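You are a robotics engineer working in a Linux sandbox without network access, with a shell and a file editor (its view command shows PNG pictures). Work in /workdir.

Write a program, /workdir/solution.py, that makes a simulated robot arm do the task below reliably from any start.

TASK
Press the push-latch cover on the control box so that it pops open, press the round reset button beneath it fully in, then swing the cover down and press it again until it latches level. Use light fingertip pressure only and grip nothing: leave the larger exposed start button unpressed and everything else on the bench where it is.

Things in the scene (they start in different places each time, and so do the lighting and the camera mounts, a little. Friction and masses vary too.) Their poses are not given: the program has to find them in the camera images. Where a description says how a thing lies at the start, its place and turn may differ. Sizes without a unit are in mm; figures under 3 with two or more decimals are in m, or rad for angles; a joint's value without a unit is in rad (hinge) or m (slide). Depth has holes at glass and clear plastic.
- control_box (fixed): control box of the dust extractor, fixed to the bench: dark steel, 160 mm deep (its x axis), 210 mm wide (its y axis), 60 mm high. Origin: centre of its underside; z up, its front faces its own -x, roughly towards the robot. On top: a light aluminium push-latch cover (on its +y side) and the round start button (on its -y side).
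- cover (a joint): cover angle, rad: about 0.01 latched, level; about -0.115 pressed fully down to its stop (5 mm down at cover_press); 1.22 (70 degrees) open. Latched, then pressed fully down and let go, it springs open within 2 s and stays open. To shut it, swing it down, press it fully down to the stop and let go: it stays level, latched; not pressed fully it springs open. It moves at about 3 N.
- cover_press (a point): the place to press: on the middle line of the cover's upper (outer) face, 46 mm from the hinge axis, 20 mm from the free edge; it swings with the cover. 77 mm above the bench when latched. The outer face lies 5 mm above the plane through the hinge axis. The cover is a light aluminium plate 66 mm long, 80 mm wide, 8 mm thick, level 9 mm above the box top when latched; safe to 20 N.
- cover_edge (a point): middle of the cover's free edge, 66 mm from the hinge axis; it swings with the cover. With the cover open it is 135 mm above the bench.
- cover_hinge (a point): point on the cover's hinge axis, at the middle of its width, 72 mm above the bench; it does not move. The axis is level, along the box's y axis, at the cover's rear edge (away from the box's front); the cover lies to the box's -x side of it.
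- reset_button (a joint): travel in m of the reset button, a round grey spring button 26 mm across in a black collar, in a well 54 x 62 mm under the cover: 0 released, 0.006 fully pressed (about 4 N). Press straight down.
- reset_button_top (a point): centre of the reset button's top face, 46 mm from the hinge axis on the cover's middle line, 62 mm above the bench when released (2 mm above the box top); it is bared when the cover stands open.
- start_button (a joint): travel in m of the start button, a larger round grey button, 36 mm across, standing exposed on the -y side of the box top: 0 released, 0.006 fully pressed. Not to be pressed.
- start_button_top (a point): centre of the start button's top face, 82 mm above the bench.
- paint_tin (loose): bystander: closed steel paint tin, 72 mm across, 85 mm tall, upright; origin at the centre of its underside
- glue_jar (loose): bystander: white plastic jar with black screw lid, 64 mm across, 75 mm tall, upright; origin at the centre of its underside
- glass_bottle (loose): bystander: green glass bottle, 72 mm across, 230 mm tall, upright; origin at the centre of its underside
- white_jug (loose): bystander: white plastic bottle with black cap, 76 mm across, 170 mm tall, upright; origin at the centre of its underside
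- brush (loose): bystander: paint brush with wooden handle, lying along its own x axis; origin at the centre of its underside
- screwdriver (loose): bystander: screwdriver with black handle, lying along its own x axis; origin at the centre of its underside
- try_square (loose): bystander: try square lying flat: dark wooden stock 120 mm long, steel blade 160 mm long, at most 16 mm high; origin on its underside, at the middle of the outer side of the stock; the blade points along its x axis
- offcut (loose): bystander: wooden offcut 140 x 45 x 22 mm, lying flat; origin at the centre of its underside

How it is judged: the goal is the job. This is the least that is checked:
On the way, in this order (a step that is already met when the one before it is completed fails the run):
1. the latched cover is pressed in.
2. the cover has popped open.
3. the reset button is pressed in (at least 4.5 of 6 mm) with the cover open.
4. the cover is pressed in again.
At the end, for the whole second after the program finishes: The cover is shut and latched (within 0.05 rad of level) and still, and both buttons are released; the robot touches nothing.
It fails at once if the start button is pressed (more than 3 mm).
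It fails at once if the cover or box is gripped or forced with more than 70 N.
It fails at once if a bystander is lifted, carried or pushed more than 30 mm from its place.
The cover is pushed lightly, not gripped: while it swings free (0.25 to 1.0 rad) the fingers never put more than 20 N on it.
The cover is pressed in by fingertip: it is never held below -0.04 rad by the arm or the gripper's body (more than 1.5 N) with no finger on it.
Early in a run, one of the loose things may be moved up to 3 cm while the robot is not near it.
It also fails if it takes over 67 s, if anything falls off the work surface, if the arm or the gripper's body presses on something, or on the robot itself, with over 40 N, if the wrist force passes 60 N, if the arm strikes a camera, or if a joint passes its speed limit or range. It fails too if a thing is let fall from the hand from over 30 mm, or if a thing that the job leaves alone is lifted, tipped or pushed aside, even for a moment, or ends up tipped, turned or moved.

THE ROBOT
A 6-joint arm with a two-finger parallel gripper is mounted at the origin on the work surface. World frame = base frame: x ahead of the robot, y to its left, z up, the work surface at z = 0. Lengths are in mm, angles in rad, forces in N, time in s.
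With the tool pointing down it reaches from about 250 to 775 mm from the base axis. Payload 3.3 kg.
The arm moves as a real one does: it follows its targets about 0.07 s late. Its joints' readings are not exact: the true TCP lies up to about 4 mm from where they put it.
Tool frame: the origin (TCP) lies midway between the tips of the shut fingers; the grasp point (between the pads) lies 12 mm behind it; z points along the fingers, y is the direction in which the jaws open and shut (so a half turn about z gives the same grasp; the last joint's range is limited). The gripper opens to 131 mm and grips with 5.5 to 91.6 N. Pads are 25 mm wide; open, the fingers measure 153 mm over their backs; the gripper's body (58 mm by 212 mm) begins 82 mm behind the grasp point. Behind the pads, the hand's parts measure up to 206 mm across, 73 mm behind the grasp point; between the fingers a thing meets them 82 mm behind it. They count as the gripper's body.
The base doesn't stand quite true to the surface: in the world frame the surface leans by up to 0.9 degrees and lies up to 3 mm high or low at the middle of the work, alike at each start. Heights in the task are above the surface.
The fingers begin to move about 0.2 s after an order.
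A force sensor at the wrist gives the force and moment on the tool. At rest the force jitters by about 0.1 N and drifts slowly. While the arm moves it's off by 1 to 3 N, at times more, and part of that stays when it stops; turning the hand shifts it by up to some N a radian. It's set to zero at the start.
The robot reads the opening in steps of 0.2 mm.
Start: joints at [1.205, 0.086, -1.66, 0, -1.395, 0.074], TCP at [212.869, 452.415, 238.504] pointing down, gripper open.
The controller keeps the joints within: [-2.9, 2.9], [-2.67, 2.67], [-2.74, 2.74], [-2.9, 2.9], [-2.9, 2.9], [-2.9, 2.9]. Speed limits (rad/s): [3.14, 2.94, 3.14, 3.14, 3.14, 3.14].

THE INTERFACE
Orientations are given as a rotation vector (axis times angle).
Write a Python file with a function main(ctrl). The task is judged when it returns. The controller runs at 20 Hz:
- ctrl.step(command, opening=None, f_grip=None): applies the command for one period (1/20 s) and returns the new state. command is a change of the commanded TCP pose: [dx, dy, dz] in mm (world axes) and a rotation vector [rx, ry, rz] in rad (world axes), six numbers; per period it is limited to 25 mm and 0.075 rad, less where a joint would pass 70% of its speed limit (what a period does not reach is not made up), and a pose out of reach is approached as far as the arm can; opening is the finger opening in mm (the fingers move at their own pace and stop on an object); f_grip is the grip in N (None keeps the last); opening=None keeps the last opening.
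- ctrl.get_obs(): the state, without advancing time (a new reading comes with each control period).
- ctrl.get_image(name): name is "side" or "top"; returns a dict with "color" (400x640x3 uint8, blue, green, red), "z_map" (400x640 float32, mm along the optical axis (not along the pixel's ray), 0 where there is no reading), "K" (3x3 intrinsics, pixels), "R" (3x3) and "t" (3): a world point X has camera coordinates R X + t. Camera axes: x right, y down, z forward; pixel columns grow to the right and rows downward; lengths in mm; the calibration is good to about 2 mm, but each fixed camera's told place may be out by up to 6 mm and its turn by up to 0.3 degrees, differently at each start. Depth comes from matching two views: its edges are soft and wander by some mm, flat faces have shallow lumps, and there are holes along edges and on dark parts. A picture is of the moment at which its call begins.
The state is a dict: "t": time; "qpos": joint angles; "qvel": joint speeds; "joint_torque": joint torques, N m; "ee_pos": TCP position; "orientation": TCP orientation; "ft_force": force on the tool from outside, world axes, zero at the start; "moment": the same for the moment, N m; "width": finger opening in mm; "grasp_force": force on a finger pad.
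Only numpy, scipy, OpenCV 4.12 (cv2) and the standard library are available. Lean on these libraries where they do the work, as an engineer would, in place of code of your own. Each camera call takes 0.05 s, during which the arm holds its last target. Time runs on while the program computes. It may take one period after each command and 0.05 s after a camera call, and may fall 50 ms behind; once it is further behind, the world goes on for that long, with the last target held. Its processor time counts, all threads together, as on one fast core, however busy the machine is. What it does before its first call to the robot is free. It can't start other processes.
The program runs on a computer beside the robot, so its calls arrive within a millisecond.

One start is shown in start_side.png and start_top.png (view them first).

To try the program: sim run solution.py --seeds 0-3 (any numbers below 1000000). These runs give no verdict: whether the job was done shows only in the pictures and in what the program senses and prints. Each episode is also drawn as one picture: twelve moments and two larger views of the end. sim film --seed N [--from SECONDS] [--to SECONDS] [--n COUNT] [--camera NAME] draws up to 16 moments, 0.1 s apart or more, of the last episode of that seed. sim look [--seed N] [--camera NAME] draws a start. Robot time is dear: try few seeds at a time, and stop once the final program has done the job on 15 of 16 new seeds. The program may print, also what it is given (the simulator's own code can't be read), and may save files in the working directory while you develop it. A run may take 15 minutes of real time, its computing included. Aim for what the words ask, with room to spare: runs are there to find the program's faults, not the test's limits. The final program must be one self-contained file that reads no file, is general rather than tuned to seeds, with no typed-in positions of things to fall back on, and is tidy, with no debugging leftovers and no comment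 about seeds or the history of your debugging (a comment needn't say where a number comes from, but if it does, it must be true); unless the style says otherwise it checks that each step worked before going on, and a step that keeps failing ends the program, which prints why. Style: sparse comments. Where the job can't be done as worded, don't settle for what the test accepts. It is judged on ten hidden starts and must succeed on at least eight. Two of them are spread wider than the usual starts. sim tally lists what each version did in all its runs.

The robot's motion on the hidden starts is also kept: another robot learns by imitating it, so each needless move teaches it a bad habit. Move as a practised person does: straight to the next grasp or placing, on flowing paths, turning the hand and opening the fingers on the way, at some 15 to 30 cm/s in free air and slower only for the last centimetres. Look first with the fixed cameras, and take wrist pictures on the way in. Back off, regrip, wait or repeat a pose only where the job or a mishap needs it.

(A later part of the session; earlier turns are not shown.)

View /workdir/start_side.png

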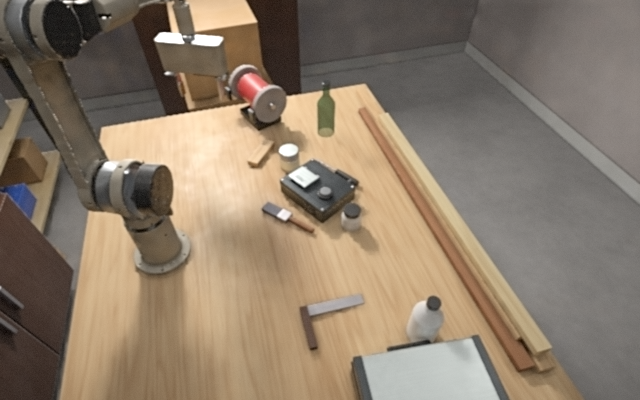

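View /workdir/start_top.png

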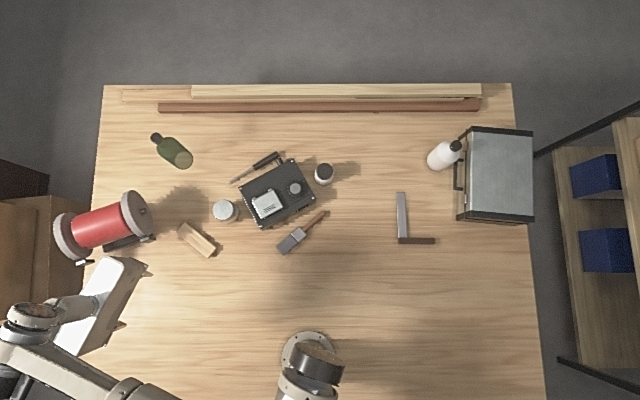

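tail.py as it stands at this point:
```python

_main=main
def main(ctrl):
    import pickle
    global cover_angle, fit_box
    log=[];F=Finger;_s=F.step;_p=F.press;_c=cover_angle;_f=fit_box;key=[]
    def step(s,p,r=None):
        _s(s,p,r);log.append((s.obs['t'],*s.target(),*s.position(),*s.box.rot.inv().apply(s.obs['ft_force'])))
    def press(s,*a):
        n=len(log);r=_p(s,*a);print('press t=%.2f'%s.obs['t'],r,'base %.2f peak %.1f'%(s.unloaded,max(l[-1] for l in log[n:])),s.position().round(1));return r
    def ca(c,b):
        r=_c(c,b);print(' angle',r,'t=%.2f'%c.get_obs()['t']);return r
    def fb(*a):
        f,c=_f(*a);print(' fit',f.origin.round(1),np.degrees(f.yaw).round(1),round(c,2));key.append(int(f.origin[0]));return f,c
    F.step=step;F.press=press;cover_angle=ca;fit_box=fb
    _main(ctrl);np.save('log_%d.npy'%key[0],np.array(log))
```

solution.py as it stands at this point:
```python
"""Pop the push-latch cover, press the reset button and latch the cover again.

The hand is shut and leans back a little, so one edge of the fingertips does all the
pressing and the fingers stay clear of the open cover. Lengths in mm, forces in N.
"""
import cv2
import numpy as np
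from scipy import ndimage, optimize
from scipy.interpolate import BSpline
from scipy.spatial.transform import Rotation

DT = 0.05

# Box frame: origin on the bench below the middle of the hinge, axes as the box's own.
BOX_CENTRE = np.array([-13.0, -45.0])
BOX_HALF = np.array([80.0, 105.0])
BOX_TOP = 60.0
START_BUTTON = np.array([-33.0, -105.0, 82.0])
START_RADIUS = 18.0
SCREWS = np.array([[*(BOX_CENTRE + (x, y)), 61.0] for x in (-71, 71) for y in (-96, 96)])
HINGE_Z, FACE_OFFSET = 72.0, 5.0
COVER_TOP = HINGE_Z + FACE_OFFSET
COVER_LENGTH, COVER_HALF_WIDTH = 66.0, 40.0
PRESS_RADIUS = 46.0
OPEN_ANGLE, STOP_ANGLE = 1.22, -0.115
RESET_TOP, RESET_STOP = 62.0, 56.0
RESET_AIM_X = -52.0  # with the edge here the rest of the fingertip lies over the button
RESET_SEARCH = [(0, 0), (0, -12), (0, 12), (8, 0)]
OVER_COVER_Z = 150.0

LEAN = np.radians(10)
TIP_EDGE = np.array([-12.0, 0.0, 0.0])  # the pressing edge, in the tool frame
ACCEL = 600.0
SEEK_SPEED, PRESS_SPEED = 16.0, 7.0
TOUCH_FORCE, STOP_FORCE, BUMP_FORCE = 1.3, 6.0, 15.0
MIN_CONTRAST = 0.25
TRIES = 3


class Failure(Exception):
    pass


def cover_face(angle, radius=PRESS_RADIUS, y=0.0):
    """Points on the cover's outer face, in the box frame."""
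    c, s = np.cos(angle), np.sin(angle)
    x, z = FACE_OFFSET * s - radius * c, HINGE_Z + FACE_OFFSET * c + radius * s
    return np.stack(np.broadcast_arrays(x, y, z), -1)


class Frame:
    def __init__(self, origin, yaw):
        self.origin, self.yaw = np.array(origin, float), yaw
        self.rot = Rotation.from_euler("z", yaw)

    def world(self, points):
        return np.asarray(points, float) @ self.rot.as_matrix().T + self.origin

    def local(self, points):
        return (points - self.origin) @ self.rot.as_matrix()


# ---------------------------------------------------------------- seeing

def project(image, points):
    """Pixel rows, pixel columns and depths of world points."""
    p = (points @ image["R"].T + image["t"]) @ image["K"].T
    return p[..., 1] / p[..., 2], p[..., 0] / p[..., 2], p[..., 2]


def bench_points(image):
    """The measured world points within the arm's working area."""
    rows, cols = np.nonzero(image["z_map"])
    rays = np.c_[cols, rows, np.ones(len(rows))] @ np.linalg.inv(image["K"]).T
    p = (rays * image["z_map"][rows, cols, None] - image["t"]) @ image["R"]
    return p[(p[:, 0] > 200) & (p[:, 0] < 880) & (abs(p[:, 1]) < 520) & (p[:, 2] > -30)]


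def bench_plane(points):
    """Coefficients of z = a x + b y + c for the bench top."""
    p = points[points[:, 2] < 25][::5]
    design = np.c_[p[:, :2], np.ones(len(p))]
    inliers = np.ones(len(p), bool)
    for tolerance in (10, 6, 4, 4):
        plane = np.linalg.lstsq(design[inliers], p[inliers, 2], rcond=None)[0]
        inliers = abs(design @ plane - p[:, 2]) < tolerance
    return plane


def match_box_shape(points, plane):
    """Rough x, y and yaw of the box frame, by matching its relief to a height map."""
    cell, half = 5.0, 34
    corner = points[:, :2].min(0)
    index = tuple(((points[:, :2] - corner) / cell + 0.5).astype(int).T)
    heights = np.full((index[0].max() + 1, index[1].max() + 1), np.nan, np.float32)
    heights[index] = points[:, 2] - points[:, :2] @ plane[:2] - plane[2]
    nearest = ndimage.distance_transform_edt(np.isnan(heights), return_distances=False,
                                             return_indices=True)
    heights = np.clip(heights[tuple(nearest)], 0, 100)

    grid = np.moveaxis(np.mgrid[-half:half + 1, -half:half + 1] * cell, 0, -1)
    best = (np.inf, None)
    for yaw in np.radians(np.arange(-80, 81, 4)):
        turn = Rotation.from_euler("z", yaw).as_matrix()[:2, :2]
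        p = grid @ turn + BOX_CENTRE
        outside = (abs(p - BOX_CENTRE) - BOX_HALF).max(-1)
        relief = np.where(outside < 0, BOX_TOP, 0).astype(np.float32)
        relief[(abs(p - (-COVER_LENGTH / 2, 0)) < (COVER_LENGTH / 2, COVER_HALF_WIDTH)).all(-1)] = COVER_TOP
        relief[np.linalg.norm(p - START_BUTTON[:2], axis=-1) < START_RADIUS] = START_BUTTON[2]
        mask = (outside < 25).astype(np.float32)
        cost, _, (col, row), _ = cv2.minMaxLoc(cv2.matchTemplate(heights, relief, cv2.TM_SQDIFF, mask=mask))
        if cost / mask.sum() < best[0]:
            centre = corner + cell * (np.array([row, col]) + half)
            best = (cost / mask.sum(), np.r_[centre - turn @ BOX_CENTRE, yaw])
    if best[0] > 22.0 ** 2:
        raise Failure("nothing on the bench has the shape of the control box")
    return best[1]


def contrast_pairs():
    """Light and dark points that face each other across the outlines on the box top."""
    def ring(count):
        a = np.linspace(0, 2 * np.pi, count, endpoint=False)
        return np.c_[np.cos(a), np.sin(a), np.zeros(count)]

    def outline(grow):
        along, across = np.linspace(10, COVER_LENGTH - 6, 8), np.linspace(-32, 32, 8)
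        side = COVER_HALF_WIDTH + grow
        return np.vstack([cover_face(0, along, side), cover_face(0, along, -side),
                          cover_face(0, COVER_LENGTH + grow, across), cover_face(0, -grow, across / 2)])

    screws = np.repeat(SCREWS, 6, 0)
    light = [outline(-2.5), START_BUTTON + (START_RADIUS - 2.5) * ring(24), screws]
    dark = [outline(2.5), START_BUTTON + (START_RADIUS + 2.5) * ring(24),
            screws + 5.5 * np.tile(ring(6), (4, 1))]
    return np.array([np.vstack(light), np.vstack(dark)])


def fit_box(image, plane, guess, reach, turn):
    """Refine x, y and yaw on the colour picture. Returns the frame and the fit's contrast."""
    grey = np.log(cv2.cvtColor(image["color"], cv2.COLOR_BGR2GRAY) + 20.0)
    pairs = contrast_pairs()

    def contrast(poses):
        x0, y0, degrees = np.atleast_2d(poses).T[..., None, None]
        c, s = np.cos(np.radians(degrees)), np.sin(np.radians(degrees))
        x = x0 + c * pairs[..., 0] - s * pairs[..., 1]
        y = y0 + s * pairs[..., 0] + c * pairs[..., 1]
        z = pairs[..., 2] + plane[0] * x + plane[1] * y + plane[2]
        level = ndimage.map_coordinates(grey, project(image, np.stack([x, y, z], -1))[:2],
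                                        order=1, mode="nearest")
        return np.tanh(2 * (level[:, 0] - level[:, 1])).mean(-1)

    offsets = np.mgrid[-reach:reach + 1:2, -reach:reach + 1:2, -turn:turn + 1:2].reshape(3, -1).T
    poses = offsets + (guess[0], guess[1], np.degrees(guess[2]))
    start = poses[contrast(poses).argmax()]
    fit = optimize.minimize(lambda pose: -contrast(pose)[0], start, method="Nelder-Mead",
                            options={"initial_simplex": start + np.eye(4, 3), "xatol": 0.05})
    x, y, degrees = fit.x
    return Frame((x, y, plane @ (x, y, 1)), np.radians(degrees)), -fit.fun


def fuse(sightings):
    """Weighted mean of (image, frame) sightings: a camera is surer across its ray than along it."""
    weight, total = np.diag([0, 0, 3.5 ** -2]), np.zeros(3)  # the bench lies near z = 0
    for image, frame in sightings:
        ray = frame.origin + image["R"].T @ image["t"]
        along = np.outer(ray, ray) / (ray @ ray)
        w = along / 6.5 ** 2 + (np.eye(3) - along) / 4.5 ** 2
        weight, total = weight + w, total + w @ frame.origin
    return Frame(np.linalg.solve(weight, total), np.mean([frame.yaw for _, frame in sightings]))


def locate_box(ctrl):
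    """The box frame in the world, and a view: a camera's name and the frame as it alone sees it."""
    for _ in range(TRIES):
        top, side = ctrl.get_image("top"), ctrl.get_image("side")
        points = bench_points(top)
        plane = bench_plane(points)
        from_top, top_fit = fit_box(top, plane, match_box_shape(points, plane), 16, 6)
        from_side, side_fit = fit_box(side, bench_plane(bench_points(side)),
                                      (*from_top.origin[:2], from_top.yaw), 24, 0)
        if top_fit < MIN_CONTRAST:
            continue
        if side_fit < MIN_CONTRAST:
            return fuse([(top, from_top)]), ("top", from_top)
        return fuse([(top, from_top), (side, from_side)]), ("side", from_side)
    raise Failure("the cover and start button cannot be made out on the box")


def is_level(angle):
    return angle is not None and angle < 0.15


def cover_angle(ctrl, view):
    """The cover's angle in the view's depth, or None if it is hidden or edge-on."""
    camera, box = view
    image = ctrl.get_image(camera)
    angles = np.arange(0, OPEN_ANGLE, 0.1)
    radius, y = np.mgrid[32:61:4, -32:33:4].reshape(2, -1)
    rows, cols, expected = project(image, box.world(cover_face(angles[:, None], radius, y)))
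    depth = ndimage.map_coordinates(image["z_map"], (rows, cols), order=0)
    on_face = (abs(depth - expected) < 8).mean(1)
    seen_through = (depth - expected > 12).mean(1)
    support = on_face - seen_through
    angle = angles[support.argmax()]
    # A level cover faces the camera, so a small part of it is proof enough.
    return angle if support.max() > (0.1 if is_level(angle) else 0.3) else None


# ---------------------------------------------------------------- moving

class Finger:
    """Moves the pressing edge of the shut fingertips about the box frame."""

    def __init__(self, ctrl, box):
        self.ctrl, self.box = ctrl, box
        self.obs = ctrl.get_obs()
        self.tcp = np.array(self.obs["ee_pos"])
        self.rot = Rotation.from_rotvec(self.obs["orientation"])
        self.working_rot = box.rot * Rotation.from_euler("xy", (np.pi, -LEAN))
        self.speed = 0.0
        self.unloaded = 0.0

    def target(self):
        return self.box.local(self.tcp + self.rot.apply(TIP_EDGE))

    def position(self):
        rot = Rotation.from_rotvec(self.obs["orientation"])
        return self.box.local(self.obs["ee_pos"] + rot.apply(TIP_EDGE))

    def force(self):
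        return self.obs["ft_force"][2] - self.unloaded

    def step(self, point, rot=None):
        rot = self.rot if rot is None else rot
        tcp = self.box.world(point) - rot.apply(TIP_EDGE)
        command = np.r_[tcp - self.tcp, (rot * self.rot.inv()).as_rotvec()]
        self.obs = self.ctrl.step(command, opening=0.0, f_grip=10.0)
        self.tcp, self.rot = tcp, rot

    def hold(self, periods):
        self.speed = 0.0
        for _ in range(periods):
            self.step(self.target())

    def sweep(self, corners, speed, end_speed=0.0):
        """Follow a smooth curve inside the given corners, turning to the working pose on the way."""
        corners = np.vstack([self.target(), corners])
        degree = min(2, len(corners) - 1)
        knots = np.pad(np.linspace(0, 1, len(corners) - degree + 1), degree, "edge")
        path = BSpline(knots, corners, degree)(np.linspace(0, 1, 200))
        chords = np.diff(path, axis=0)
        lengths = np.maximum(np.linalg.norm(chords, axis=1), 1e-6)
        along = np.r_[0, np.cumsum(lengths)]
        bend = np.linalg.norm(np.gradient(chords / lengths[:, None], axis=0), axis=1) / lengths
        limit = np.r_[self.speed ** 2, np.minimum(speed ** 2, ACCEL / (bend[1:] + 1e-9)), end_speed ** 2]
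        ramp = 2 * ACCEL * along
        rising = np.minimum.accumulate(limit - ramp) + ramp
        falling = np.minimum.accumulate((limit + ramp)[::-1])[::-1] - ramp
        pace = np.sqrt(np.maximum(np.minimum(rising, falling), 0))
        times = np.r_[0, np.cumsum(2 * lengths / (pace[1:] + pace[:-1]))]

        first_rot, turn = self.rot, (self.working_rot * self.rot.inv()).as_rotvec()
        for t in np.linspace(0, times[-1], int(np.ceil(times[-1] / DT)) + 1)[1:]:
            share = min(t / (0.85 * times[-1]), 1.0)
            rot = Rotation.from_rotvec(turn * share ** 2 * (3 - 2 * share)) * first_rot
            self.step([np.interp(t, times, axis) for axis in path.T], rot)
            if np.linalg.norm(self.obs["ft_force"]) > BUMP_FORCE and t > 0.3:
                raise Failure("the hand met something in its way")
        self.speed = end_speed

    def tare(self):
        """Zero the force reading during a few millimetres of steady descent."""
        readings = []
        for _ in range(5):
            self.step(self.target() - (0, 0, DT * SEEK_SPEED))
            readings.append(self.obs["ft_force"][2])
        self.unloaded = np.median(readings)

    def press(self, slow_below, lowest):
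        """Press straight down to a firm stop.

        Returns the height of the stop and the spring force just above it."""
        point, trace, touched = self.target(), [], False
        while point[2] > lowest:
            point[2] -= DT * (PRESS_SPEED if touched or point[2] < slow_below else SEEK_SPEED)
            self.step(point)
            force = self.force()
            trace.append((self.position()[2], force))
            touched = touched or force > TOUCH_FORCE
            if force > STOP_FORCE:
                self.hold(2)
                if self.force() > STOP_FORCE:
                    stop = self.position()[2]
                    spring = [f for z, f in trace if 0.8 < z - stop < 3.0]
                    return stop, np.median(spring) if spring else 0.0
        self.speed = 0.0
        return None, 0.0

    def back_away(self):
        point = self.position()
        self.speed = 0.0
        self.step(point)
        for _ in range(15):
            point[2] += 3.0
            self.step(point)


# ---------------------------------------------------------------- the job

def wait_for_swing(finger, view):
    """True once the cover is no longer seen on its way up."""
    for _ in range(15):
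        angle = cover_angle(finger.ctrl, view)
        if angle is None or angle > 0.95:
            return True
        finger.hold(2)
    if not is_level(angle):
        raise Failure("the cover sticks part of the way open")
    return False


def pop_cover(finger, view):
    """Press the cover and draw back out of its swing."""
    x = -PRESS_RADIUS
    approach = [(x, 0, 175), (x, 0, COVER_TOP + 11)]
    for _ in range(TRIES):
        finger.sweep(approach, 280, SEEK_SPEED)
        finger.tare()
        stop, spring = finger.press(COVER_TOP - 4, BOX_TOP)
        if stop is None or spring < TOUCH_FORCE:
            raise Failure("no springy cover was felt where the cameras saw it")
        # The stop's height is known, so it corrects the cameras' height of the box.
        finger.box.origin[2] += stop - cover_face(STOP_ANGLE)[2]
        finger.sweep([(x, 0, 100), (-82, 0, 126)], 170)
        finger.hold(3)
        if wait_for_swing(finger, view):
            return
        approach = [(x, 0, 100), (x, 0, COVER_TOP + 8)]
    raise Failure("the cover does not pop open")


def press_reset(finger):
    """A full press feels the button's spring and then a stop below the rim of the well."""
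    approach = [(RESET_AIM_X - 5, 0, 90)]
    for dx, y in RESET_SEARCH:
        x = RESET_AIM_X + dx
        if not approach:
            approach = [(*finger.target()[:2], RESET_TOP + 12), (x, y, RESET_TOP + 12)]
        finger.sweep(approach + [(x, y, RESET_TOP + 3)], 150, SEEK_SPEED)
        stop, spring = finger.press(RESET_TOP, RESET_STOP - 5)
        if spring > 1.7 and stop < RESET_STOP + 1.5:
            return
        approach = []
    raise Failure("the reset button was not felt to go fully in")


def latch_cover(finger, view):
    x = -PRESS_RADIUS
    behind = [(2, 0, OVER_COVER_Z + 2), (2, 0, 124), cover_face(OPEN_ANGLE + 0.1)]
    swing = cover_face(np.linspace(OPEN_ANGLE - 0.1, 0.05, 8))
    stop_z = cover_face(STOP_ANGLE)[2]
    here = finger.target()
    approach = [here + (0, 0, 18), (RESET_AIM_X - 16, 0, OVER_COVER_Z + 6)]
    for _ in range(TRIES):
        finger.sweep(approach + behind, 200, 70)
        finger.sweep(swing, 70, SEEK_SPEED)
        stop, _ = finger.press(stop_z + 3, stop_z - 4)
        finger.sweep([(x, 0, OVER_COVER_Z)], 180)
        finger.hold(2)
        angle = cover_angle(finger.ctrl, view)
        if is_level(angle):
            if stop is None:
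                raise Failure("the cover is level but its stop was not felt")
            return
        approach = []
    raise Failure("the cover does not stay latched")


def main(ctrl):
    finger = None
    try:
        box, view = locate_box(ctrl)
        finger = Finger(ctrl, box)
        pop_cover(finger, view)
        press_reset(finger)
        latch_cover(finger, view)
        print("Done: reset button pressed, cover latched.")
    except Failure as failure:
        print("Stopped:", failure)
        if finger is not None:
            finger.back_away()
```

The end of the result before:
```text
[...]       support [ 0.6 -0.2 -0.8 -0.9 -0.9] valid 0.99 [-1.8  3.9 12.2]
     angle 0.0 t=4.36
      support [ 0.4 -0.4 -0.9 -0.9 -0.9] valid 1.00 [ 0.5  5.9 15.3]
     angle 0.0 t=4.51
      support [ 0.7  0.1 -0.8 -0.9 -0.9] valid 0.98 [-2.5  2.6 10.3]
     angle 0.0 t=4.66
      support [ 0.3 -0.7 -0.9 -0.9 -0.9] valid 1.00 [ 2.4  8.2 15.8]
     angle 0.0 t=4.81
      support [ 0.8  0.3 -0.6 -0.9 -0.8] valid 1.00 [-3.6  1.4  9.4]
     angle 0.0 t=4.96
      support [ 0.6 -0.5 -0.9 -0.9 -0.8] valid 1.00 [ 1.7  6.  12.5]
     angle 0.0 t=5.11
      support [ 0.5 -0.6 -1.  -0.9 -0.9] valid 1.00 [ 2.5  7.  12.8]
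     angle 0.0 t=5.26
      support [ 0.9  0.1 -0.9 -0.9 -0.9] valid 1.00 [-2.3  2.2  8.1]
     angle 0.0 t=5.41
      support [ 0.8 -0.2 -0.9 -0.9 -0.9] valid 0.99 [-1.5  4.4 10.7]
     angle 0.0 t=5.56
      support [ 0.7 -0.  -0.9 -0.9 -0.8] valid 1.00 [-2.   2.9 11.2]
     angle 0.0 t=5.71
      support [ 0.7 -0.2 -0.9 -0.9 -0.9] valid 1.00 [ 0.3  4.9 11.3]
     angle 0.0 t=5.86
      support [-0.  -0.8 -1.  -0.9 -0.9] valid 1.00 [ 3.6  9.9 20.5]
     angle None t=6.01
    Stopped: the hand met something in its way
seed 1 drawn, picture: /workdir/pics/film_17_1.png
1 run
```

```bash
cd /workdir; cat solution.py > col.py; cat >> col.py <<'E'

def main(ctrl):
    import pickle
    box,view=locate_box(ctrl);f=Finger(ctrl,box);D={'view':(view[1].origin,view[1].yaw)}
    def rec(k,n=10):
        f.hold(2);D[k]=[ctrl.get_image('side') for _ in range(n)]
    f.sweep([(-82,0,175),(-82,0,126)],280);rec('shut_back')
    f.sweep([(-46,0,150)],200);rec('shut_up')
    f.sweep([(-46,0,88)],200,16);f.tare();s,_=f.press(73,60);f.box.origin[2]+=s-71.7
    f.sweep([(-46,0,100),(-82,0,126)],170);f.hold(1);rec('swing',6);f.hold(6);rec('open_back',8)
    f.sweep([(-75,0,150),(-46,0,150)],200);rec('open_up',8)
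    for k in D:
        if k!='view':
            for im in D[k]:im['color']=None
    pickle.dump(D,open('c_%d.pkl'%view[1].origin[0],'wb'))
E
sim run col.py --seeds 0,1,3,4 2>&1 | grep -v drawn; ls c_*
```

```text
seed 0: ran (10.86 s, 0.16 s of it while the program computed)
  peaks (forces smoothed over 0.04 s; joint_speed as a share of its limit): {'wrist_N': 12.83, 'joint_speed': 0.23}
seed 1: ran (10.41 s, 0.16 s of it while the program computed)
  peaks (forces smoothed over 0.04 s; joint_speed as a share of its limit): {'wrist_N': 11.45, 'joint_speed': 0.17}
seed 3: ran (11.01 s, 0.16 s of it while the program computed)
  peaks (forces smoothed over 0.04 s; joint_speed as a share of its limit): {'wrist_N': 14.21, 'joint_speed': 0.23}
seed 4: ran (11.05 s, 0.15 s of it while the program computed)
  peaks (forces smoothed over 0.04 s; joint_speed as a share of its limit): {'wrist_N': 11.06, 'joint_speed': 0.25}
4 run
c_561.pkl
c_572.pkl
c_620.pkl
```

```bash
cd /workdir; ls c_*; cat > an.py <<'E'
import pickle,glob,numpy as np,solution as S
from scipy import ndimage
np.set_printoptions(suppress=True,precision=2,linewidth=170)
for f in sorted(glob.glob('c_*.pkl')):
    D=pickle.load(open(f,'rb'));b=S.Frame(*D.pop('view'));print(f,b.origin,np.degrees(b.yaw))
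    for k,ims in D.items():
        A=[]
        for im in ims:
            an=np.arange(0,1.22,.1);r,y=np.mgrid[26:57:3,-30:31:4].reshape(2,-1)
            ro,co,e=S.project(im,b.world(S.cover_face(an[:,None],r,y)))
            d=ndimage.map_coordinates(im['z_map'],(ro,co),order=0)-e
            on=((d>-10)&(d<14)).mean(1);th=(d>=14).mean(1);su=on-th
            A.append((on[0],th[0],np.median(d[0][d[0]>-10]) if (d[0]>-10).any() else np.nan,an[su.argmax()],su.max()))
        A=np.array(A);print(' ',k,'on',A[:,0].min().round(2),A[:,0].max().round(2),'thr',A[:,1].min().round(2),A[:,1].max().round(2),'med',A[:,2].min().round(),A[:,2].max().round(),A[:,3],A[:,4])
E
python3 an.py
```

```text
c_561.pkl
c_572.pkl
c_620.pkl
c_561.pkl [561.88  22.82  -2.85] 23.86338645059702
  shut_back on 0.78 0.86 thr 0.0 0.02 med -4.0 -0.0 [0. 0. 0. 0. 0. 0. 0. 0. 0. 0.] [0.86 0.8  0.82 0.82 0.8  0.85 0.85 0.86 0.82 0.78]
  shut_up on 0.95 1.0 thr 0.0 0.04 med -2.0 2.0 [0. 0. 0. 0. 0. 0. 0. 0. 0. 0.] [0.99 0.97 0.97 0.99 0.99 0.99 1.   0.99 0.91 1.  ]
  swing on 0.06 0.08 thr 0.74 0.9 med 30.0 35.0 [0.8 0.8 0.9 0.9 0.9 1. ] [0.15 0.09 0.07 0.12 0.09 0.09]
  open_back on 0.06 0.1 thr 0.56 0.85 med 30.0 34.0 [1.1 1.  1.1 0.9 1.  1.  1.1 1. ] [0.1  0.11 0.09 0.09 0.11 0.09 0.11 0.1 ]
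  open_up on 0.0 0.0 thr 0.74 1.0 med 30.0 34.0 [1.1 1.1 1.1 1.1 1.  1.  1.1 1.1] [0.56 0.52 0.68 0.57 0.44 0.48 0.53 0.58]
c_572.pkl [572.49  -2.91  -1.75] -30.126827543814898
  shut_back on 0.92 1.0 thr 0.0 0.0 med -6.0 -1.0 [0.  0.  0.1 0.1 0.  0.1 0.1 0.  0.1 0. ] [0.99 1.   0.99 1.   0.99 1.   1.   0.99 1.   1.  ]
  shut_up on 0.79 0.99 thr 0.0 0.01 med -6.0 -2.0 [0.1 0.  0.1 0.1 0.  0.1 0.  0.  0.1 0. ] [1.   0.99 0.97 1.   0.98 0.99 0.97 0.99 0.98 0.95]
  swing on 0.09 0.17 thr 0.22 0.61 med 19.0 25.0 [0.8 0.9 0.9 1.  1.1 1.1] [0.81 0.92 0.97 0.86 0.91 0.93]
  open_back on 0.03 0.12 thr 0.62 0.74 med 22.0 27.0 [1.2 1.2 1.2 1.2 1.2 1.2 1.2 1.2] [0.76 0.81 0.97 0.89 0.81 0.91 0.87 0.62]
  open_up on 0.05 0.11 thr 0.68 0.8 med 22.0 26.0 [1.2 1.2 1.2 1.2 1.2 1.2 1.2 1.2] [0.79 0.9  0.51 0.84 0.72 0.66 0.89 0.61]
c_620.pkl [620.65 -48.45   0.04] -41.94628762548472
  shut_back on 0.94 0.99 thr 0.0 0.01 med -4.0 0.0 [0.  0.  0.  0.1 0.  0.1 0.  0.  0.  0. ] [0.99 0.99 0.99 0.99 0.97 0.97 0.96 0.97 0.99 0.97]
  shut_up on 0.94 1.0 thr 0.0 0.02 med -4.0 2.0 [0.1 0.1 0.  0.  0.  0.  0.  0.  0.1 0.1] [0.98 0.98 0.97 0.99 0.99 0.97 0.95 1.   0.99 0.99]
  swing on 0.07 0.15 thr 0.16 0.43 med 19.0 28.0 [0.9 0.9 1.  1.  1.  1.1] [0.89 0.93 0.97 0.88 0.91 0.72]
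  open_back on 0.07 0.16 thr 0.49 0.6 med 24.0 28.0 [1.2 1.2 1.2 1.2 1.2 1.2 1.2 1.2] [0.88 0.89 0.74 0.83 0.85 0.8  0.89 0.88]
  open_up on 0.09 0.14 thr 0.49 0.64 med 24.0 28.0 [1.2 1.2 1.2 1.2 1.2 1.2 1.2 1.2] [0.77 0.51 0.89 0.81 0.8  0.88 0.7  0.89]
```

```bash
cd /workdir; python3 - <<'E'
s=open('solution.py').read()
def rep(a,b):
    global s
    assert a in s,a
    s=s.replace(a,b)
a=s.index('def is_level');b=s.index('# ---------------------------------------------------------------- moving')
s=s[:a]+'''def cover_angle(ctrl, view):
    """The cover's angle in the view's depth: 0 if level, None if hidden or edge-on."""
    camera, box = view
    image = ctrl.get_image(camera)
    angles = np.arange(0, OPEN_ANGLE, 0.1)
    radius, y = np.mgrid[26:57:3, -30:31:4].reshape(2, -1)
    rows, cols, expected = project(image, box.world(cover_face(angles[:, None], radius, y)))
    beyond = ndimage.map_coordinates(image["z_map"], (rows, cols), order=0) - expected
    tolerance = 14 if camera == "side" else 9  # the slanting view sees further past the cover
    on_face = ((beyond > -10) & (beyond < tolerance)).mean(1)
    if on_face[0] > 0.4:
        return 0.0
    support = on_face - (beyond >= tolerance).mean(1)
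    return angles[support.argmax()] if support.max() > 0.4 else None


'''+s[b:]
rep('if not is_level(angle):','if angle > 0:')
rep('''        angle = cover_angle(finger.ctrl, view)
        if is_level(angle):
''','''        if any(cover_angle(finger.ctrl, view) == 0 for _ in range(3)):
''')
open('solution.py','w').write(s)
E
cat solution.py tail.py | sed 's/max(l\[-1\] for l in log\[n:\])/max(l[-1] for l in log[n-1:])/' > dbg.py; cat dbg.py w.txt > i3.py; sed -i 's/_pp(s,a,79.5)/_pp(s,a,78.0)/' i3.py; sim run i3.py --seeds 1,3 | uniq -w 12
```

```text
seed 1: ran (19.56 s, 0.16 s of it while the program computed)
  peaks (forces smoothed over 0.04 s; joint_speed as a share of its limit): {'wrist_N': 11.15, 'joint_speed': 0.18}
  printed:
     fit [615.8 243.4   1.6] 14.3 0.79
     fit [620.8 226.8   1.7] 14.1 0.46
    press t=3.16 (71.7, 3.0) base -0.18 peak 2.1 [-45.8  -0.2  78.3]
     angle 0.0 t=4.06
    press t=7.96 (np.float64(74.96269412472927), np.float64(2.500560398039362)) base -0.25 peak 10.3 [-45.3   0.3  75. ]
     angle None t=8.86
    press t=10.91 (np.float64(55.772768168515675), np.float64(3.1404974147526183)) base -0.25 peak 10.7 [-51.2   0.4  55.8]
     angle None t=14.31
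    press t=17.36 (np.float64(71.67472573553202), np.float64(2.510092651803263)) base -0.25 peak 9.6 [-45.6   0.5  71.7]
     angle 0.0 t=18.26
    Done: reset button pressed, cover latched.
seed 3: ran (20.01 s, 0.16 s of it while the program computed)
  peaks (forces smoothed over 0.04 s; joint_speed as a share of its limit): {'wrist_N': 13.1, 'joint_speed': 0.21}
  printed:
     fit [558.4  20.1  11. ] 24.0 0.89
     fit [561.9  22.8  -2.9] 23.9 0.51
    press t=3.46 (71.7, 3.0) base -0.27 peak 1.2 [-45.9  -0.4  78.4]
     angle 0.0 t=4.36
    press t=8.41 (np.float64(72.58598328762265), np.float64(2.670947847058096)) base -0.54 peak 11.8 [-45.7  -0.2  72.6]
     angle None t=9.31
    press t=11.36 (np.float64(55.71310594121685), np.float64(3.5906804743683263)) base -0.54 peak 11.2 [-50.9  -0.3  55.7]
     angle None t=14.76
    press t=17.81 (np.float64(71.7023957382816), np.float64(2.7053323936872253)) base -0.54 peak 11.7 [-45.6  -0.1  71.7]
     angle 0.0 t=18.71
    Done: reset button pressed, cover latched.
seed 1 drawn, picture: /workdir/pics/film_23_1.png
seed 3 drawn, picture: /workdir/pics/film_23_3.png
2 run
```

```bash
cd /workdir; sed -i 's/if stop is None or spring < TOUCH_FORCE:/if spring < 1.0:/' solution.py; sed -n '12,40p;165,400p' solution.py; sim run solution.py --seeds 100-107
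```

```text
DT = 0.05

# Box frame: origin on the bench below the middle of the hinge, axes as the box's own.
BOX_CENTRE = np.array([-13.0, -45.0])
BOX_HALF = np.array([80.0, 105.0])
BOX_TOP = 60.0
START_BUTTON = np.array([-33.0, -105.0, 82.0])
START_RADIUS = 18.0
SCREWS = np.array([[*(BOX_CENTRE + (x, y)), 61.0] for x in (-71, 71) for y in (-96, 96)])
HINGE_Z, FACE_OFFSET = 72.0, 5.0
COVER_TOP = HINGE_Z + FACE_OFFSET
COVER_LENGTH, COVER_HALF_WIDTH = 66.0, 40.0
PRESS_RADIUS = 46.0
OPEN_ANGLE, STOP_ANGLE = 1.22, -0.115
RESET_TOP, RESET_STOP = 62.0, 56.0
RESET_AIM_X = -52.0  # with the edge here the rest of the fingertip lies over the button
RESET_SEARCH = [(0, 0), (0, -12), (0, 12), (8, 0)]
OVER_COVER_Z = 150.0

LEAN = np.radians(10)
TIP_EDGE = np.array([-12.0, 0.0, 0.0])  # the pressing edge, in the tool frame
ACCEL = 600.0
SEEK_SPEED, PRESS_SPEED = 16.0, 7.0
TOUCH_FORCE, STOP_FORCE, BUMP_FORCE = 1.3, 6.0, 15.0
MIN_CONTRAST = 0.25
TRIES = 3


class Failure(Exception):
    weight, total = np.diag([0, 0, 3.5 ** -2]), np.zeros(3)  # the bench lies near z = 0
    for image, frame in sightings:
        ray = frame.origin + image["R"].T @ image["t"]
        along = np.outer(ray, ray) / (ray @ ray)
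        w = along / 6.5 ** 2 + (np.eye(3) - along) / 4.5 ** 2
        weight, total = weight + w, total + w @ frame.origin
    return Frame(np.linalg.solve(weight, total), np.mean([frame.yaw for _, frame in sightings]))


def locate_box(ctrl):
    """The box frame in the world, and a view: a camera's name and the frame as it alone sees it."""
    for _ in range(TRIES):
        top, side = ctrl.get_image("top"), ctrl.get_image("side")
        points = bench_points(top)
        plane = bench_plane(points)
        from_top, top_fit = fit_box(top, plane, match_box_shape(points, plane), 16, 6)
        from_side, side_fit = fit_box(side, bench_plane(bench_points(side)),
                                      (*from_top.origin[:2], from_top.yaw), 24, 0)
        if top_fit < MIN_CONTRAST:
            continue
        if side_fit < MIN_CONTRAST:
            return fuse([(top, from_top)]), ("top", from_top)
        return fuse([(top, from_top), (side, from_side)]), ("side", from_side)
    raise Failure("the cover and start button cannot be made out on the box")


def cover_angle(ctrl, view):
    """The cover's angle in the view's depth: 0 if level, None if hidden or edge-on."""
    camera, box = view
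    image = ctrl.get_image(camera)
    angles = np.arange(0, OPEN_ANGLE, 0.1)
    radius, y = np.mgrid[26:57:3, -30:31:4].reshape(2, -1)
    rows, cols, expected = project(image, box.world(cover_face(angles[:, None], radius, y)))
    beyond = ndimage.map_coordinates(image["z_map"], (rows, cols), order=0) - expected
    tolerance = 14 if camera == "side" else 9  # the slanting view sees further past the cover
    on_face = ((beyond > -10) & (beyond < tolerance)).mean(1)
    if on_face[0] > 0.4:
        return 0.0
    support = on_face - (beyond >= tolerance).mean(1)
    return angles[support.argmax()] if support.max() > 0.4 else None


# ---------------------------------------------------------------- moving

class Finger:
    """Moves the pressing edge of the shut fingertips about the box frame."""

    def __init__(self, ctrl, box):
        self.ctrl, self.box = ctrl, box
        self.obs = ctrl.get_obs()
        self.tcp = np.array(self.obs["ee_pos"])
        self.rot = Rotation.from_rotvec(self.obs["orientation"])
        self.working_rot = box.rot * Rotation.from_euler("xy", (np.pi, -LEAN))
        self.speed = 0.0
        self.unloaded = 0.0

    def target(self):
        return self.box.local(self.tcp + self.rot.apply(TIP_EDGE))

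    def position(self):
        rot = Rotation.from_rotvec(self.obs["orientation"])
        return self.box.local(self.obs["ee_pos"] + rot.apply(TIP_EDGE))

    def force(self):
        return self.obs["ft_force"][2] - self.unloaded

    def step(self, point, rot=None):
        rot = self.rot if rot is None else rot
        tcp = self.box.world(point) - rot.apply(TIP_EDGE)
        command = np.r_[tcp - self.tcp, (rot * self.rot.inv()).as_rotvec()]
        self.obs = self.ctrl.step(command, opening=0.0, f_grip=10.0)
        self.tcp, self.rot = tcp, rot

    def hold(self, periods):
        self.speed = 0.0
        for _ in range(periods):
            self.step(self.target())

    def sweep(self, corners, speed, end_speed=0.0):
        """Follow a smooth curve inside the given corners, turning to the working pose on the way."""
        corners = np.vstack([self.target(), corners])
        degree = min(2, len(corners) - 1)
        knots = np.pad(np.linspace(0, 1, len(corners) - degree + 1), degree, "edge")
        path = BSpline(knots, corners, degree)(np.linspace(0, 1, 200))
        chords = np.diff(path, axis=0)
        lengths = np.maximum(np.linalg.norm(chords, axis=1), 1e-6)
        along = np.r_[0, np.cumsum(lengths)]
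        bend = np.linalg.norm(np.gradient(chords / lengths[:, None], axis=0), axis=1) / lengths
        limit = np.r_[self.speed ** 2, np.minimum(speed ** 2, ACCEL / (bend[1:] + 1e-9)), end_speed ** 2]
        ramp = 2 * ACCEL * along
        rising = np.minimum.accumulate(limit - ramp) + ramp
        falling = np.minimum.accumulate((limit + ramp)[::-1])[::-1] - ramp
        pace = np.sqrt(np.maximum(np.minimum(rising, falling), 0))
        times = np.r_[0, np.cumsum(2 * lengths / (pace[1:] + pace[:-1]))]

        first_rot, turn = self.rot, (self.working_rot * self.rot.inv()).as_rotvec()
        for t in np.linspace(0, times[-1], int(np.ceil(times[-1] / DT)) + 1)[1:]:
            share = min(t / (0.85 * times[-1]), 1.0)
            rot = Rotation.from_rotvec(turn * share ** 2 * (3 - 2 * share)) * first_rot
            self.step([np.interp(t, times, axis) for axis in path.T], rot)
            if np.linalg.norm(self.obs["ft_force"]) > BUMP_FORCE and t > 0.3:
                raise Failure("the hand met something in its way")
        self.speed = end_speed

    def tare(self):
        """Zero the force reading during a few millimetres of steady descent."""
        readings = []
        for _ in range(5):
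            self.step(self.target() - (0, 0, DT * SEEK_SPEED))
            readings.append(self.obs["ft_force"][2])
        self.unloaded = np.median(readings)

    def press(self, slow_below, lowest):
        """Press straight down to a firm stop.

        Returns the height of the stop and the spring force just above it."""
        point, trace, touched = self.target(), [], False
        while point[2] > lowest:
            point[2] -= DT * (PRESS_SPEED if touched or point[2] < slow_below else SEEK_SPEED)
            self.step(point)
            force = self.force()
            trace.append((self.position()[2], force))
            touched = touched or force > TOUCH_FORCE
            if force > STOP_FORCE:
                self.hold(2)
                if self.force() > STOP_FORCE:
                    stop = self.position()[2]
                    spring = [f for z, f in trace if 0.8 < z - stop < 3.0]
                    return stop, np.median(spring) if spring else 0.0
        self.speed = 0.0
        return None, 0.0

    def back_away(self):
        point = self.position()
        self.speed = 0.0
        self.step(point)
        for _ in range(15):
            point[2] += 3.0
            self.step(point)


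# ---------------------------------------------------------------- the job

def wait_for_swing(finger, view):
    """True once the cover is no longer seen on its way up."""
    for _ in range(15):
        angle = cover_angle(finger.ctrl, view)
        if angle is None or angle > 0.95:
            return True
        finger.hold(2)
    if angle > 0:
        raise Failure("the cover sticks part of the way open")
    return False


def pop_cover(finger, view):
    """Press the cover and draw back out of its swing."""
    x = -PRESS_RADIUS
    approach = [(x, 0, 175), (x, 0, COVER_TOP + 11)]
    for _ in range(TRIES):
        finger.sweep(approach, 280, SEEK_SPEED)
        finger.tare()
        stop, spring = finger.press(COVER_TOP - 4, BOX_TOP)
        if spring < 1.0:
            raise Failure("no springy cover was felt where the cameras saw it")
        # The stop's height is known, so it corrects the cameras' height of the box.
        finger.box.origin[2] += stop - cover_face(STOP_ANGLE)[2]
        finger.sweep([(x, 0, 100), (-82, 0, 126)], 170)
        finger.hold(3)
        if wait_for_swing(finger, view):
            return
        approach = [(x, 0, 100), (x, 0, COVER_TOP + 8)]
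    raise Failure("the cover does not pop open")


def press_reset(finger):
    """A full press feels the button's spring and then a stop below the rim of the well."""
    approach = [(RESET_AIM_X - 5, 0, 90)]
    for dx, y in RESET_SEARCH:
        x = RESET_AIM_X + dx
        if not approach:
            approach = [(*finger.target()[:2], RESET_TOP + 12), (x, y, RESET_TOP + 12)]
        finger.sweep(approach + [(x, y, RESET_TOP + 3)], 150, SEEK_SPEED)
        stop, spring = finger.press(RESET_TOP, RESET_STOP - 5)
        if spring > 1.7 and stop < RESET_STOP + 1.5:
            return
        approach = []
    raise Failure("the reset button was not felt to go fully in")


def latch_cover(finger, view):
    x = -PRESS_RADIUS
    behind = [(2, 0, OVER_COVER_Z + 2), (2, 0, 124), cover_face(OPEN_ANGLE + 0.1)]
    swing = cover_face(np.linspace(OPEN_ANGLE - 0.1, 0.05, 8))
    stop_z = cover_face(STOP_ANGLE)[2]
    here = finger.target()
    approach = [here + (0, 0, 18), (RESET_AIM_X - 16, 0, OVER_COVER_Z + 6)]
    for _ in range(TRIES):
        finger.sweep(approach + behind, 200, 70)
        finger.sweep(swing, 70, SEEK_SPEED)
        stop, _ = finger.press(stop_z + 3, stop_z - 4)
        finger.sweep([(x, 0, OVER_COVER_Z)], 180)
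        finger.hold(2)
        if any(cover_angle(finger.ctrl, view) == 0 for _ in range(3)):
            if stop is None:
                raise Failure("the cover is level but its stop was not felt")
            return
        approach = []
    raise Failure("the cover does not stay latched")


def main(ctrl):
    finger = None
    try:
        box, view = locate_box(ctrl)
        finger = Finger(ctrl, box)
        pop_cover(finger, view)
        press_reset(finger)
        latch_cover(finger, view)
        print("Done: reset button pressed, cover latched.")
    except Failure as failure:
        print("Stopped:", failure)
        if finger is not None:
            finger.back_away()
seed 100: ran (12.8 s, 0.15 s of it while the program computed)
  peaks (forces smoothed over 0.04 s; joint_speed as a share of its limit): {'wrist_N': 12.5, 'joint_speed': 0.18}
  printed:
    Done: reset button pressed, cover latched.
seed 101: ran (13.1 s, 0.15 s of it while the program computed)
  peaks (forces smoothed over 0.04 s; joint_speed as a share of its limit): {'wrist_N': 15.18, 'joint_speed': 0.2}
  printed:
    Done: reset button pressed, cover latched.
seed 102: ran (13.11 s, 0.16 s of it while the program computed)
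  peaks (forces smoothed over 0.04 s; joint_speed as a share of its limit): {'wrist_N': 14.43, 'joint_speed': 0.23}
  printed:
    Done: reset button pressed, cover latched.
seed 103: ran (13.54 s, 0.14 s of it while the program computed)
  peaks (forces smoothed over 0.04 s; joint_speed as a share of its limit): {'wrist_N': 12.06, 'joint_speed': 0.21}
  printed:
    Done: reset button pressed, cover latched.
seed 104: ran (13.04 s, 0.14 s of it while the program computed)
  peaks (forces smoothed over 0.04 s; joint_speed as a share of its limit): {'wrist_N': 12.48, 'joint_speed': 0.18}
  printed:
    Done: reset button pressed, cover latched.
seed 105: ran (12.49 s, 0.19 s of it while the program computed)
  peaks (forces smoothed over 0.04 s; joint_speed as a share of its limit): {'wrist_N': 11.76, 'joint_speed': 0.18}
  printed:
    Done: reset button pressed, cover latched.
seed 106: ran (13.27 s, 0.17 s of it while the program computed)
  peaks (forces smoothed over 0.04 s; joint_speed as a share of its limit): {'wrist_N': 12.06, 'joint_speed': 0.19}
  printed:
    Done: reset button pressed, cover latched.
seed 107: ran (12.94 s, 0.14 s of it while the program computed)
  peaks (forces smoothed over 0.04 s; joint_speed as a share of its limit): {'wrist_N': 14.13, 'joint_speed': 0.21}
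  printed:
    Done: reset button pressed, cover latched.
seed 100 drawn, picture: /workdir/pics/film_31_100.png
seed 101 drawn, picture: /workdir/pics/film_31_101.png
seed 102 drawn, picture: /workdir/pics/film_31_102.png
seed 103 drawn, picture: /workdir/pics/film_31_103.png
seed 104 drawn, picture: /workdir/pics/film_31_104.png
seed 105 drawn, picture: /workdir/pics/film_31_105.png
seed 106 drawn, picture: /workdir/pics/film_31_106.png
seed 107 drawn, picture: /workdir/pics/film_31_107.png
8 run
```

```bash
cd /workdir; rm log_*; cat solution.py tail.py > dbg.py; sim run dbg.py --seeds 101; python3 -c "
import numpy as np,glob,cv2
np.set_printoptions(suppress=True,precision=1,linewidth=150)
L=np.load(glob.glob('log_*')[0]);F=np.linalg.norm(L[:,7:]-np.median(L[(L[:,0]>2.9)&(L[:,0]<3.2),7:],0),axis=1)
for l,f in zip(L,F):
  if f>6:print('%.2f'%l[0],l[4:7],l[7:],round(f,1))
I=[cv2.imread('pics/film_31_%d.png'%s)[675+60:675+330,600+150:600+500] for s in range(100,108)]
I=[cv2.resize(i,None,fx=1.4,fy=1.4,interpolation=cv2.INTER_CUBIC) for i in I]
cv2.imwrite('a.png',np.vstack([np.hstack(I[:4]),np.hstack(I[4:])]))
"
```

View /workdir/a.png

```text
seed 101: ran (13.1 s, 0.15 s of it while the program computed)
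  peaks (forces smoothed over 0.04 s; joint_speed as a share of its limit): {'wrist_N': 15.18, 'joint_speed': 0.2}
  printed:
     fit [534.8   2.2   2.4] -8.5 0.88
     fit [532.2  -5.9   5.4] -8.4 0.52
    press t=4.20 (np.float64(72.87297839907151), np.float64(2.347417249653852)) base 0.19 peak 13.9 [-46.1   0.   72.9]
     angle 0.8 t=5.10
     angle 1.0 t=5.25
    press t=7.30 (np.float64(55.96579963121621), np.float64(3.1966543322583885)) base 0.19 peak 13.3 [-50.7   0.5  56. ]
    press t=10.90 (np.float64(71.7222456141039), np.float64(2.20368495379607)) base 0.19 peak 13.4 [-45.8   0.3  71.7]
     angle 0.0 t=11.80
    Done: reset button pressed, cover latched.
seed 101 drawn, picture: /workdir/pics/film_32_101.png
1 run
4.05 [-46.1  -0.   73. ] [-1.8 -1.6  6.1] 7.0
4.10 [-46.1  -0.   72.9] [-3.5 -2.  11.8] 12.8
4.15 [-46.1   0.   72.9] [-4.1 -3.5 13.9] 15.2
4.20 [-46.1   0.   72.9] [-4.1 -3.5 13.8] 15.1
4.25 [-46.1   0.   71.7] [-4.3 -3.5 14. ] 15.3
4.30 [-46.1   0.   71.7] [-4.2 -3.7 14. ] 15.3
4.35 [-46.1   0.   71.8] [-2.3 -3.2 10.2] 11.1
7.20 [-50.7   0.5  56.1] [ 2.5  2.3 10. ] 10.2
7.25 [-50.7   0.5  56. ] [ 1.5  2.6 13.3] 13.5
7.30 [-50.7   0.5  56. ] [ 1.3  2.5 13.3] 13.4
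7.35 [-50.7   0.5  56. ] [ 1.   2.7 13.3] 13.5
7.40 [-50.7   0.5  56. ] [ 1.2  2.6 13.4] 13.6
7.45 [-50.7   0.5  56.1] [ 3.  3. 10.] 10.5
10.80 [-45.8   0.3  71.8] [-4.4  1.1 11.3] 12.7
10.85 [-45.8   0.3  71.7] [-5.4  1.6 13.4] 15.0
10.90 [-45.8   0.3  71.7] [-5.4  1.3 13.2] 14.9
10.95 [-45.8   0.3  71.7] [-5.4  1.7 13.5] 15.1
11.00 [-45.8   0.3  71.7] [-5.7  1.4 13.7] 15.4
11.05 [-45.8   0.3  71.8] [-3.8  1.6 10.6] 11.8
```

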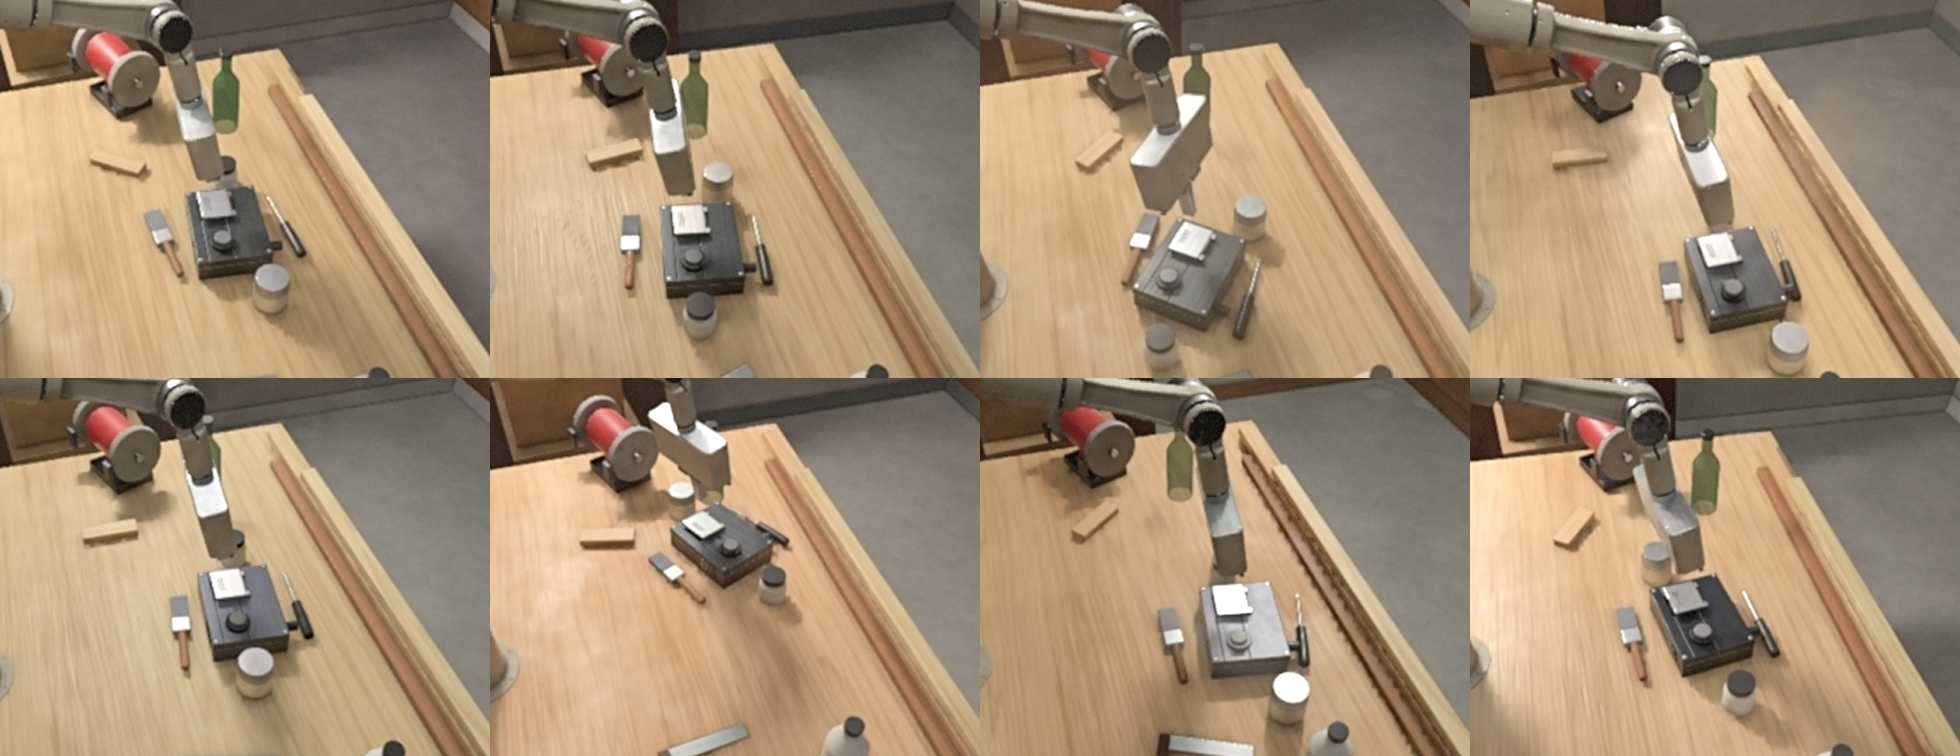

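```bash
cd /workdir; sim run solution.py --seeds 7000-7007 | grep -v drawn; python3 -c "
import numpy as np,glob,cv2
I=[cv2.imread(glob.glob('pics/film_*_%d.png'%s)[0])[675+60:675+330,600+150:600+500] for s in range(7000,7008)]
I=[cv2.resize(i,None,fx=1.4,fy=1.4,interpolation=cv2.INTER_CUBIC) for i in I]
cv2.imwrite('a.png',np.vstack([np.hstack(I[:4]),np.hstack(I[4:])]))
"; sim tally | tail -30
```

View /workdir/a.png

```text
seed 7000: ran (12.91 s, 0.16 s of it while the program computed)
  peaks (forces smoothed over 0.04 s; joint_speed as a share of its limit): {'wrist_N': 13.31, 'joint_speed': 0.18}
  printed:
    Done: reset button pressed, cover latched.
seed 7001: ran (12.55 s, 0.15 s of it while the program computed)
  peaks (forces smoothed over 0.04 s; joint_speed as a share of its limit): {'wrist_N': 14.8, 'joint_speed': 0.2}
  printed:
    Done: reset button pressed, cover latched.
seed 7002: ran (12.65 s, 0.15 s of it while the program computed)
  peaks (forces smoothed over 0.04 s; joint_speed as a share of its limit): {'wrist_N': 16.16, 'joint_speed': 0.2}
  printed:
    Done: reset button pressed, cover latched.
seed 7003: ran (13.66 s, 0.16 s of it while the program computed)
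  peaks (forces smoothed over 0.04 s; joint_speed as a share of its limit): {'wrist_N': 10.99, 'joint_speed': 0.19}
  printed:
    Done: reset button pressed, cover latched.
seed 7004: ran (12.9 s, 0.15 s of it while the program computed)
  peaks (forces smoothed over 0.04 s; joint_speed as a share of its limit): {'wrist_N': 14.58, 'joint_speed': 0.2}
  printed:
    Done: reset button pressed, cover latched.
seed 7005: ran (12.74 s, 0.14 s of it while the program computed)
  peaks (forces smoothed over 0.04 s; joint_speed as a share of its limit): {'wrist_N': 12.02, 'joint_speed': 0.18}
  printed:
    Done: reset button pressed, cover latched.
seed 7006: ran (12.51 s, 0.11 s of it while the program computed)
  peaks (forces smoothed over 0.04 s; joint_speed as a share of its limit): {'wrist_N': 15.15, 'joint_speed': 0.19}
  printed:
    Done: reset button pressed, cover latched.
seed 7007: ran (12.61 s, 0.16 s of it while the program computed)
  peaks (forces smoothed over 0.04 s; joint_speed as a share of its limit): {'wrist_N': 12.48, 'joint_speed': 0.18}
  printed:
    Done: reset button pressed, cover latched.
8 run
versions 1-1: 6 runs
version 2, e1.py: 1 runs, on seeds 0; peak wrist force 15 N, highest fall 0 mm, largest shift of a thing to be left alone 0 mm
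version 3, dbg.py: 3 runs, on seeds 1-3; peak wrist force 13 N, highest fall 0 mm, largest shift of a thing to be left alone 0 mm
version 4, i1.py: 1 runs, on seeds 2; peak wrist force 12 N, highest fall 0 mm, largest shift of a thing to be left alone 0 mm
version 5, i2.py: 1 runs, on seeds 0; peak wrist force 28 N, highest fall 0 mm, largest shift of a thing to be left alone 0 mm
version 6, i3.py: 1 runs, on seeds 3; peak wrist force 69 N, highest fall 0 mm, largest shift of a thing to be left alone 0 mm
version 7, i2.py: 1 runs, on seeds 0; peak wrist force 13 N, highest fall 0 mm, largest shift of a thing to be left alone 0 mm
version 8, i3.py: 2 runs, on seeds 1,3; peak wrist force 74 N, highest fall 0 mm, largest shift of a thing to be left alone 0 mm
version 9, i3.py: 1 runs, on seeds 1; peak wrist force 74 N, highest fall 0 mm, largest shift of a thing to be left alone 0 mm
version 10, col.py: 4 runs, on seeds 0-1,3-4; peak wrist force 14 N, highest fall 0 mm, largest shift of a thing to be left alone 0 mm
version 11, i3.py: 2 runs, on seeds 1,3; peak wrist force 13 N, highest fall 0 mm, largest shift of a thing to be left alone 0 mm
version 12, solution.py as it stands: 16 runs, on seeds 100-107,7000-7007; peak wrist force 16 N, highest fall 0 mm, largest shift of a thing to be left alone 0 mm
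version 13, dbg.py: 1 runs, on seeds 101; peak wrist force 15 N, highest fall 0 mm, largest shift of a thing to be left alone 0 mm
```

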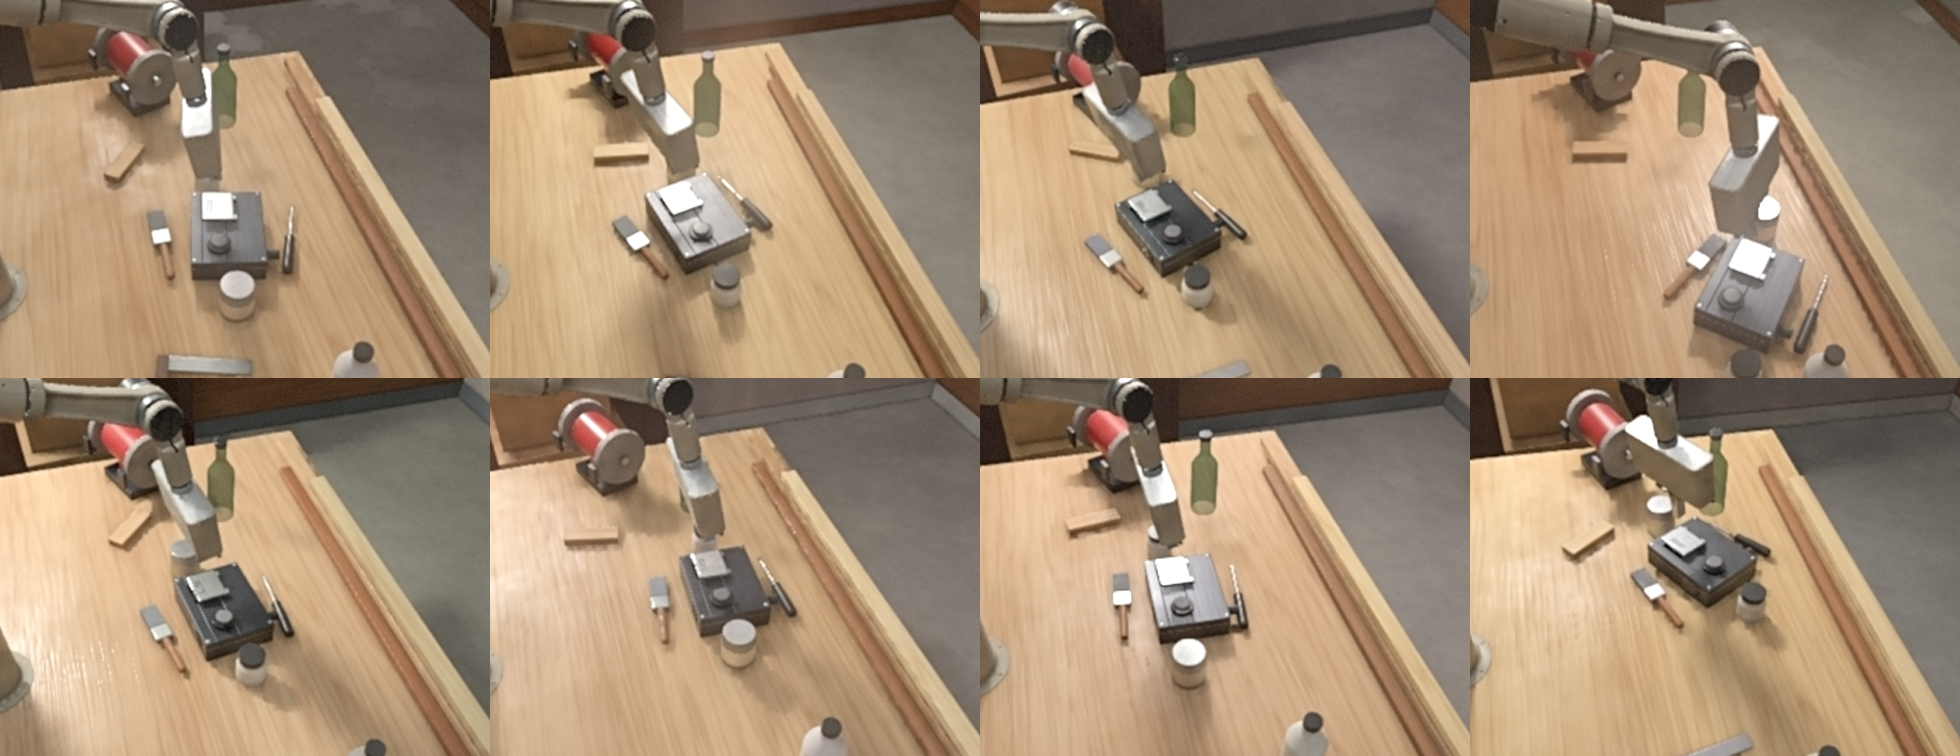

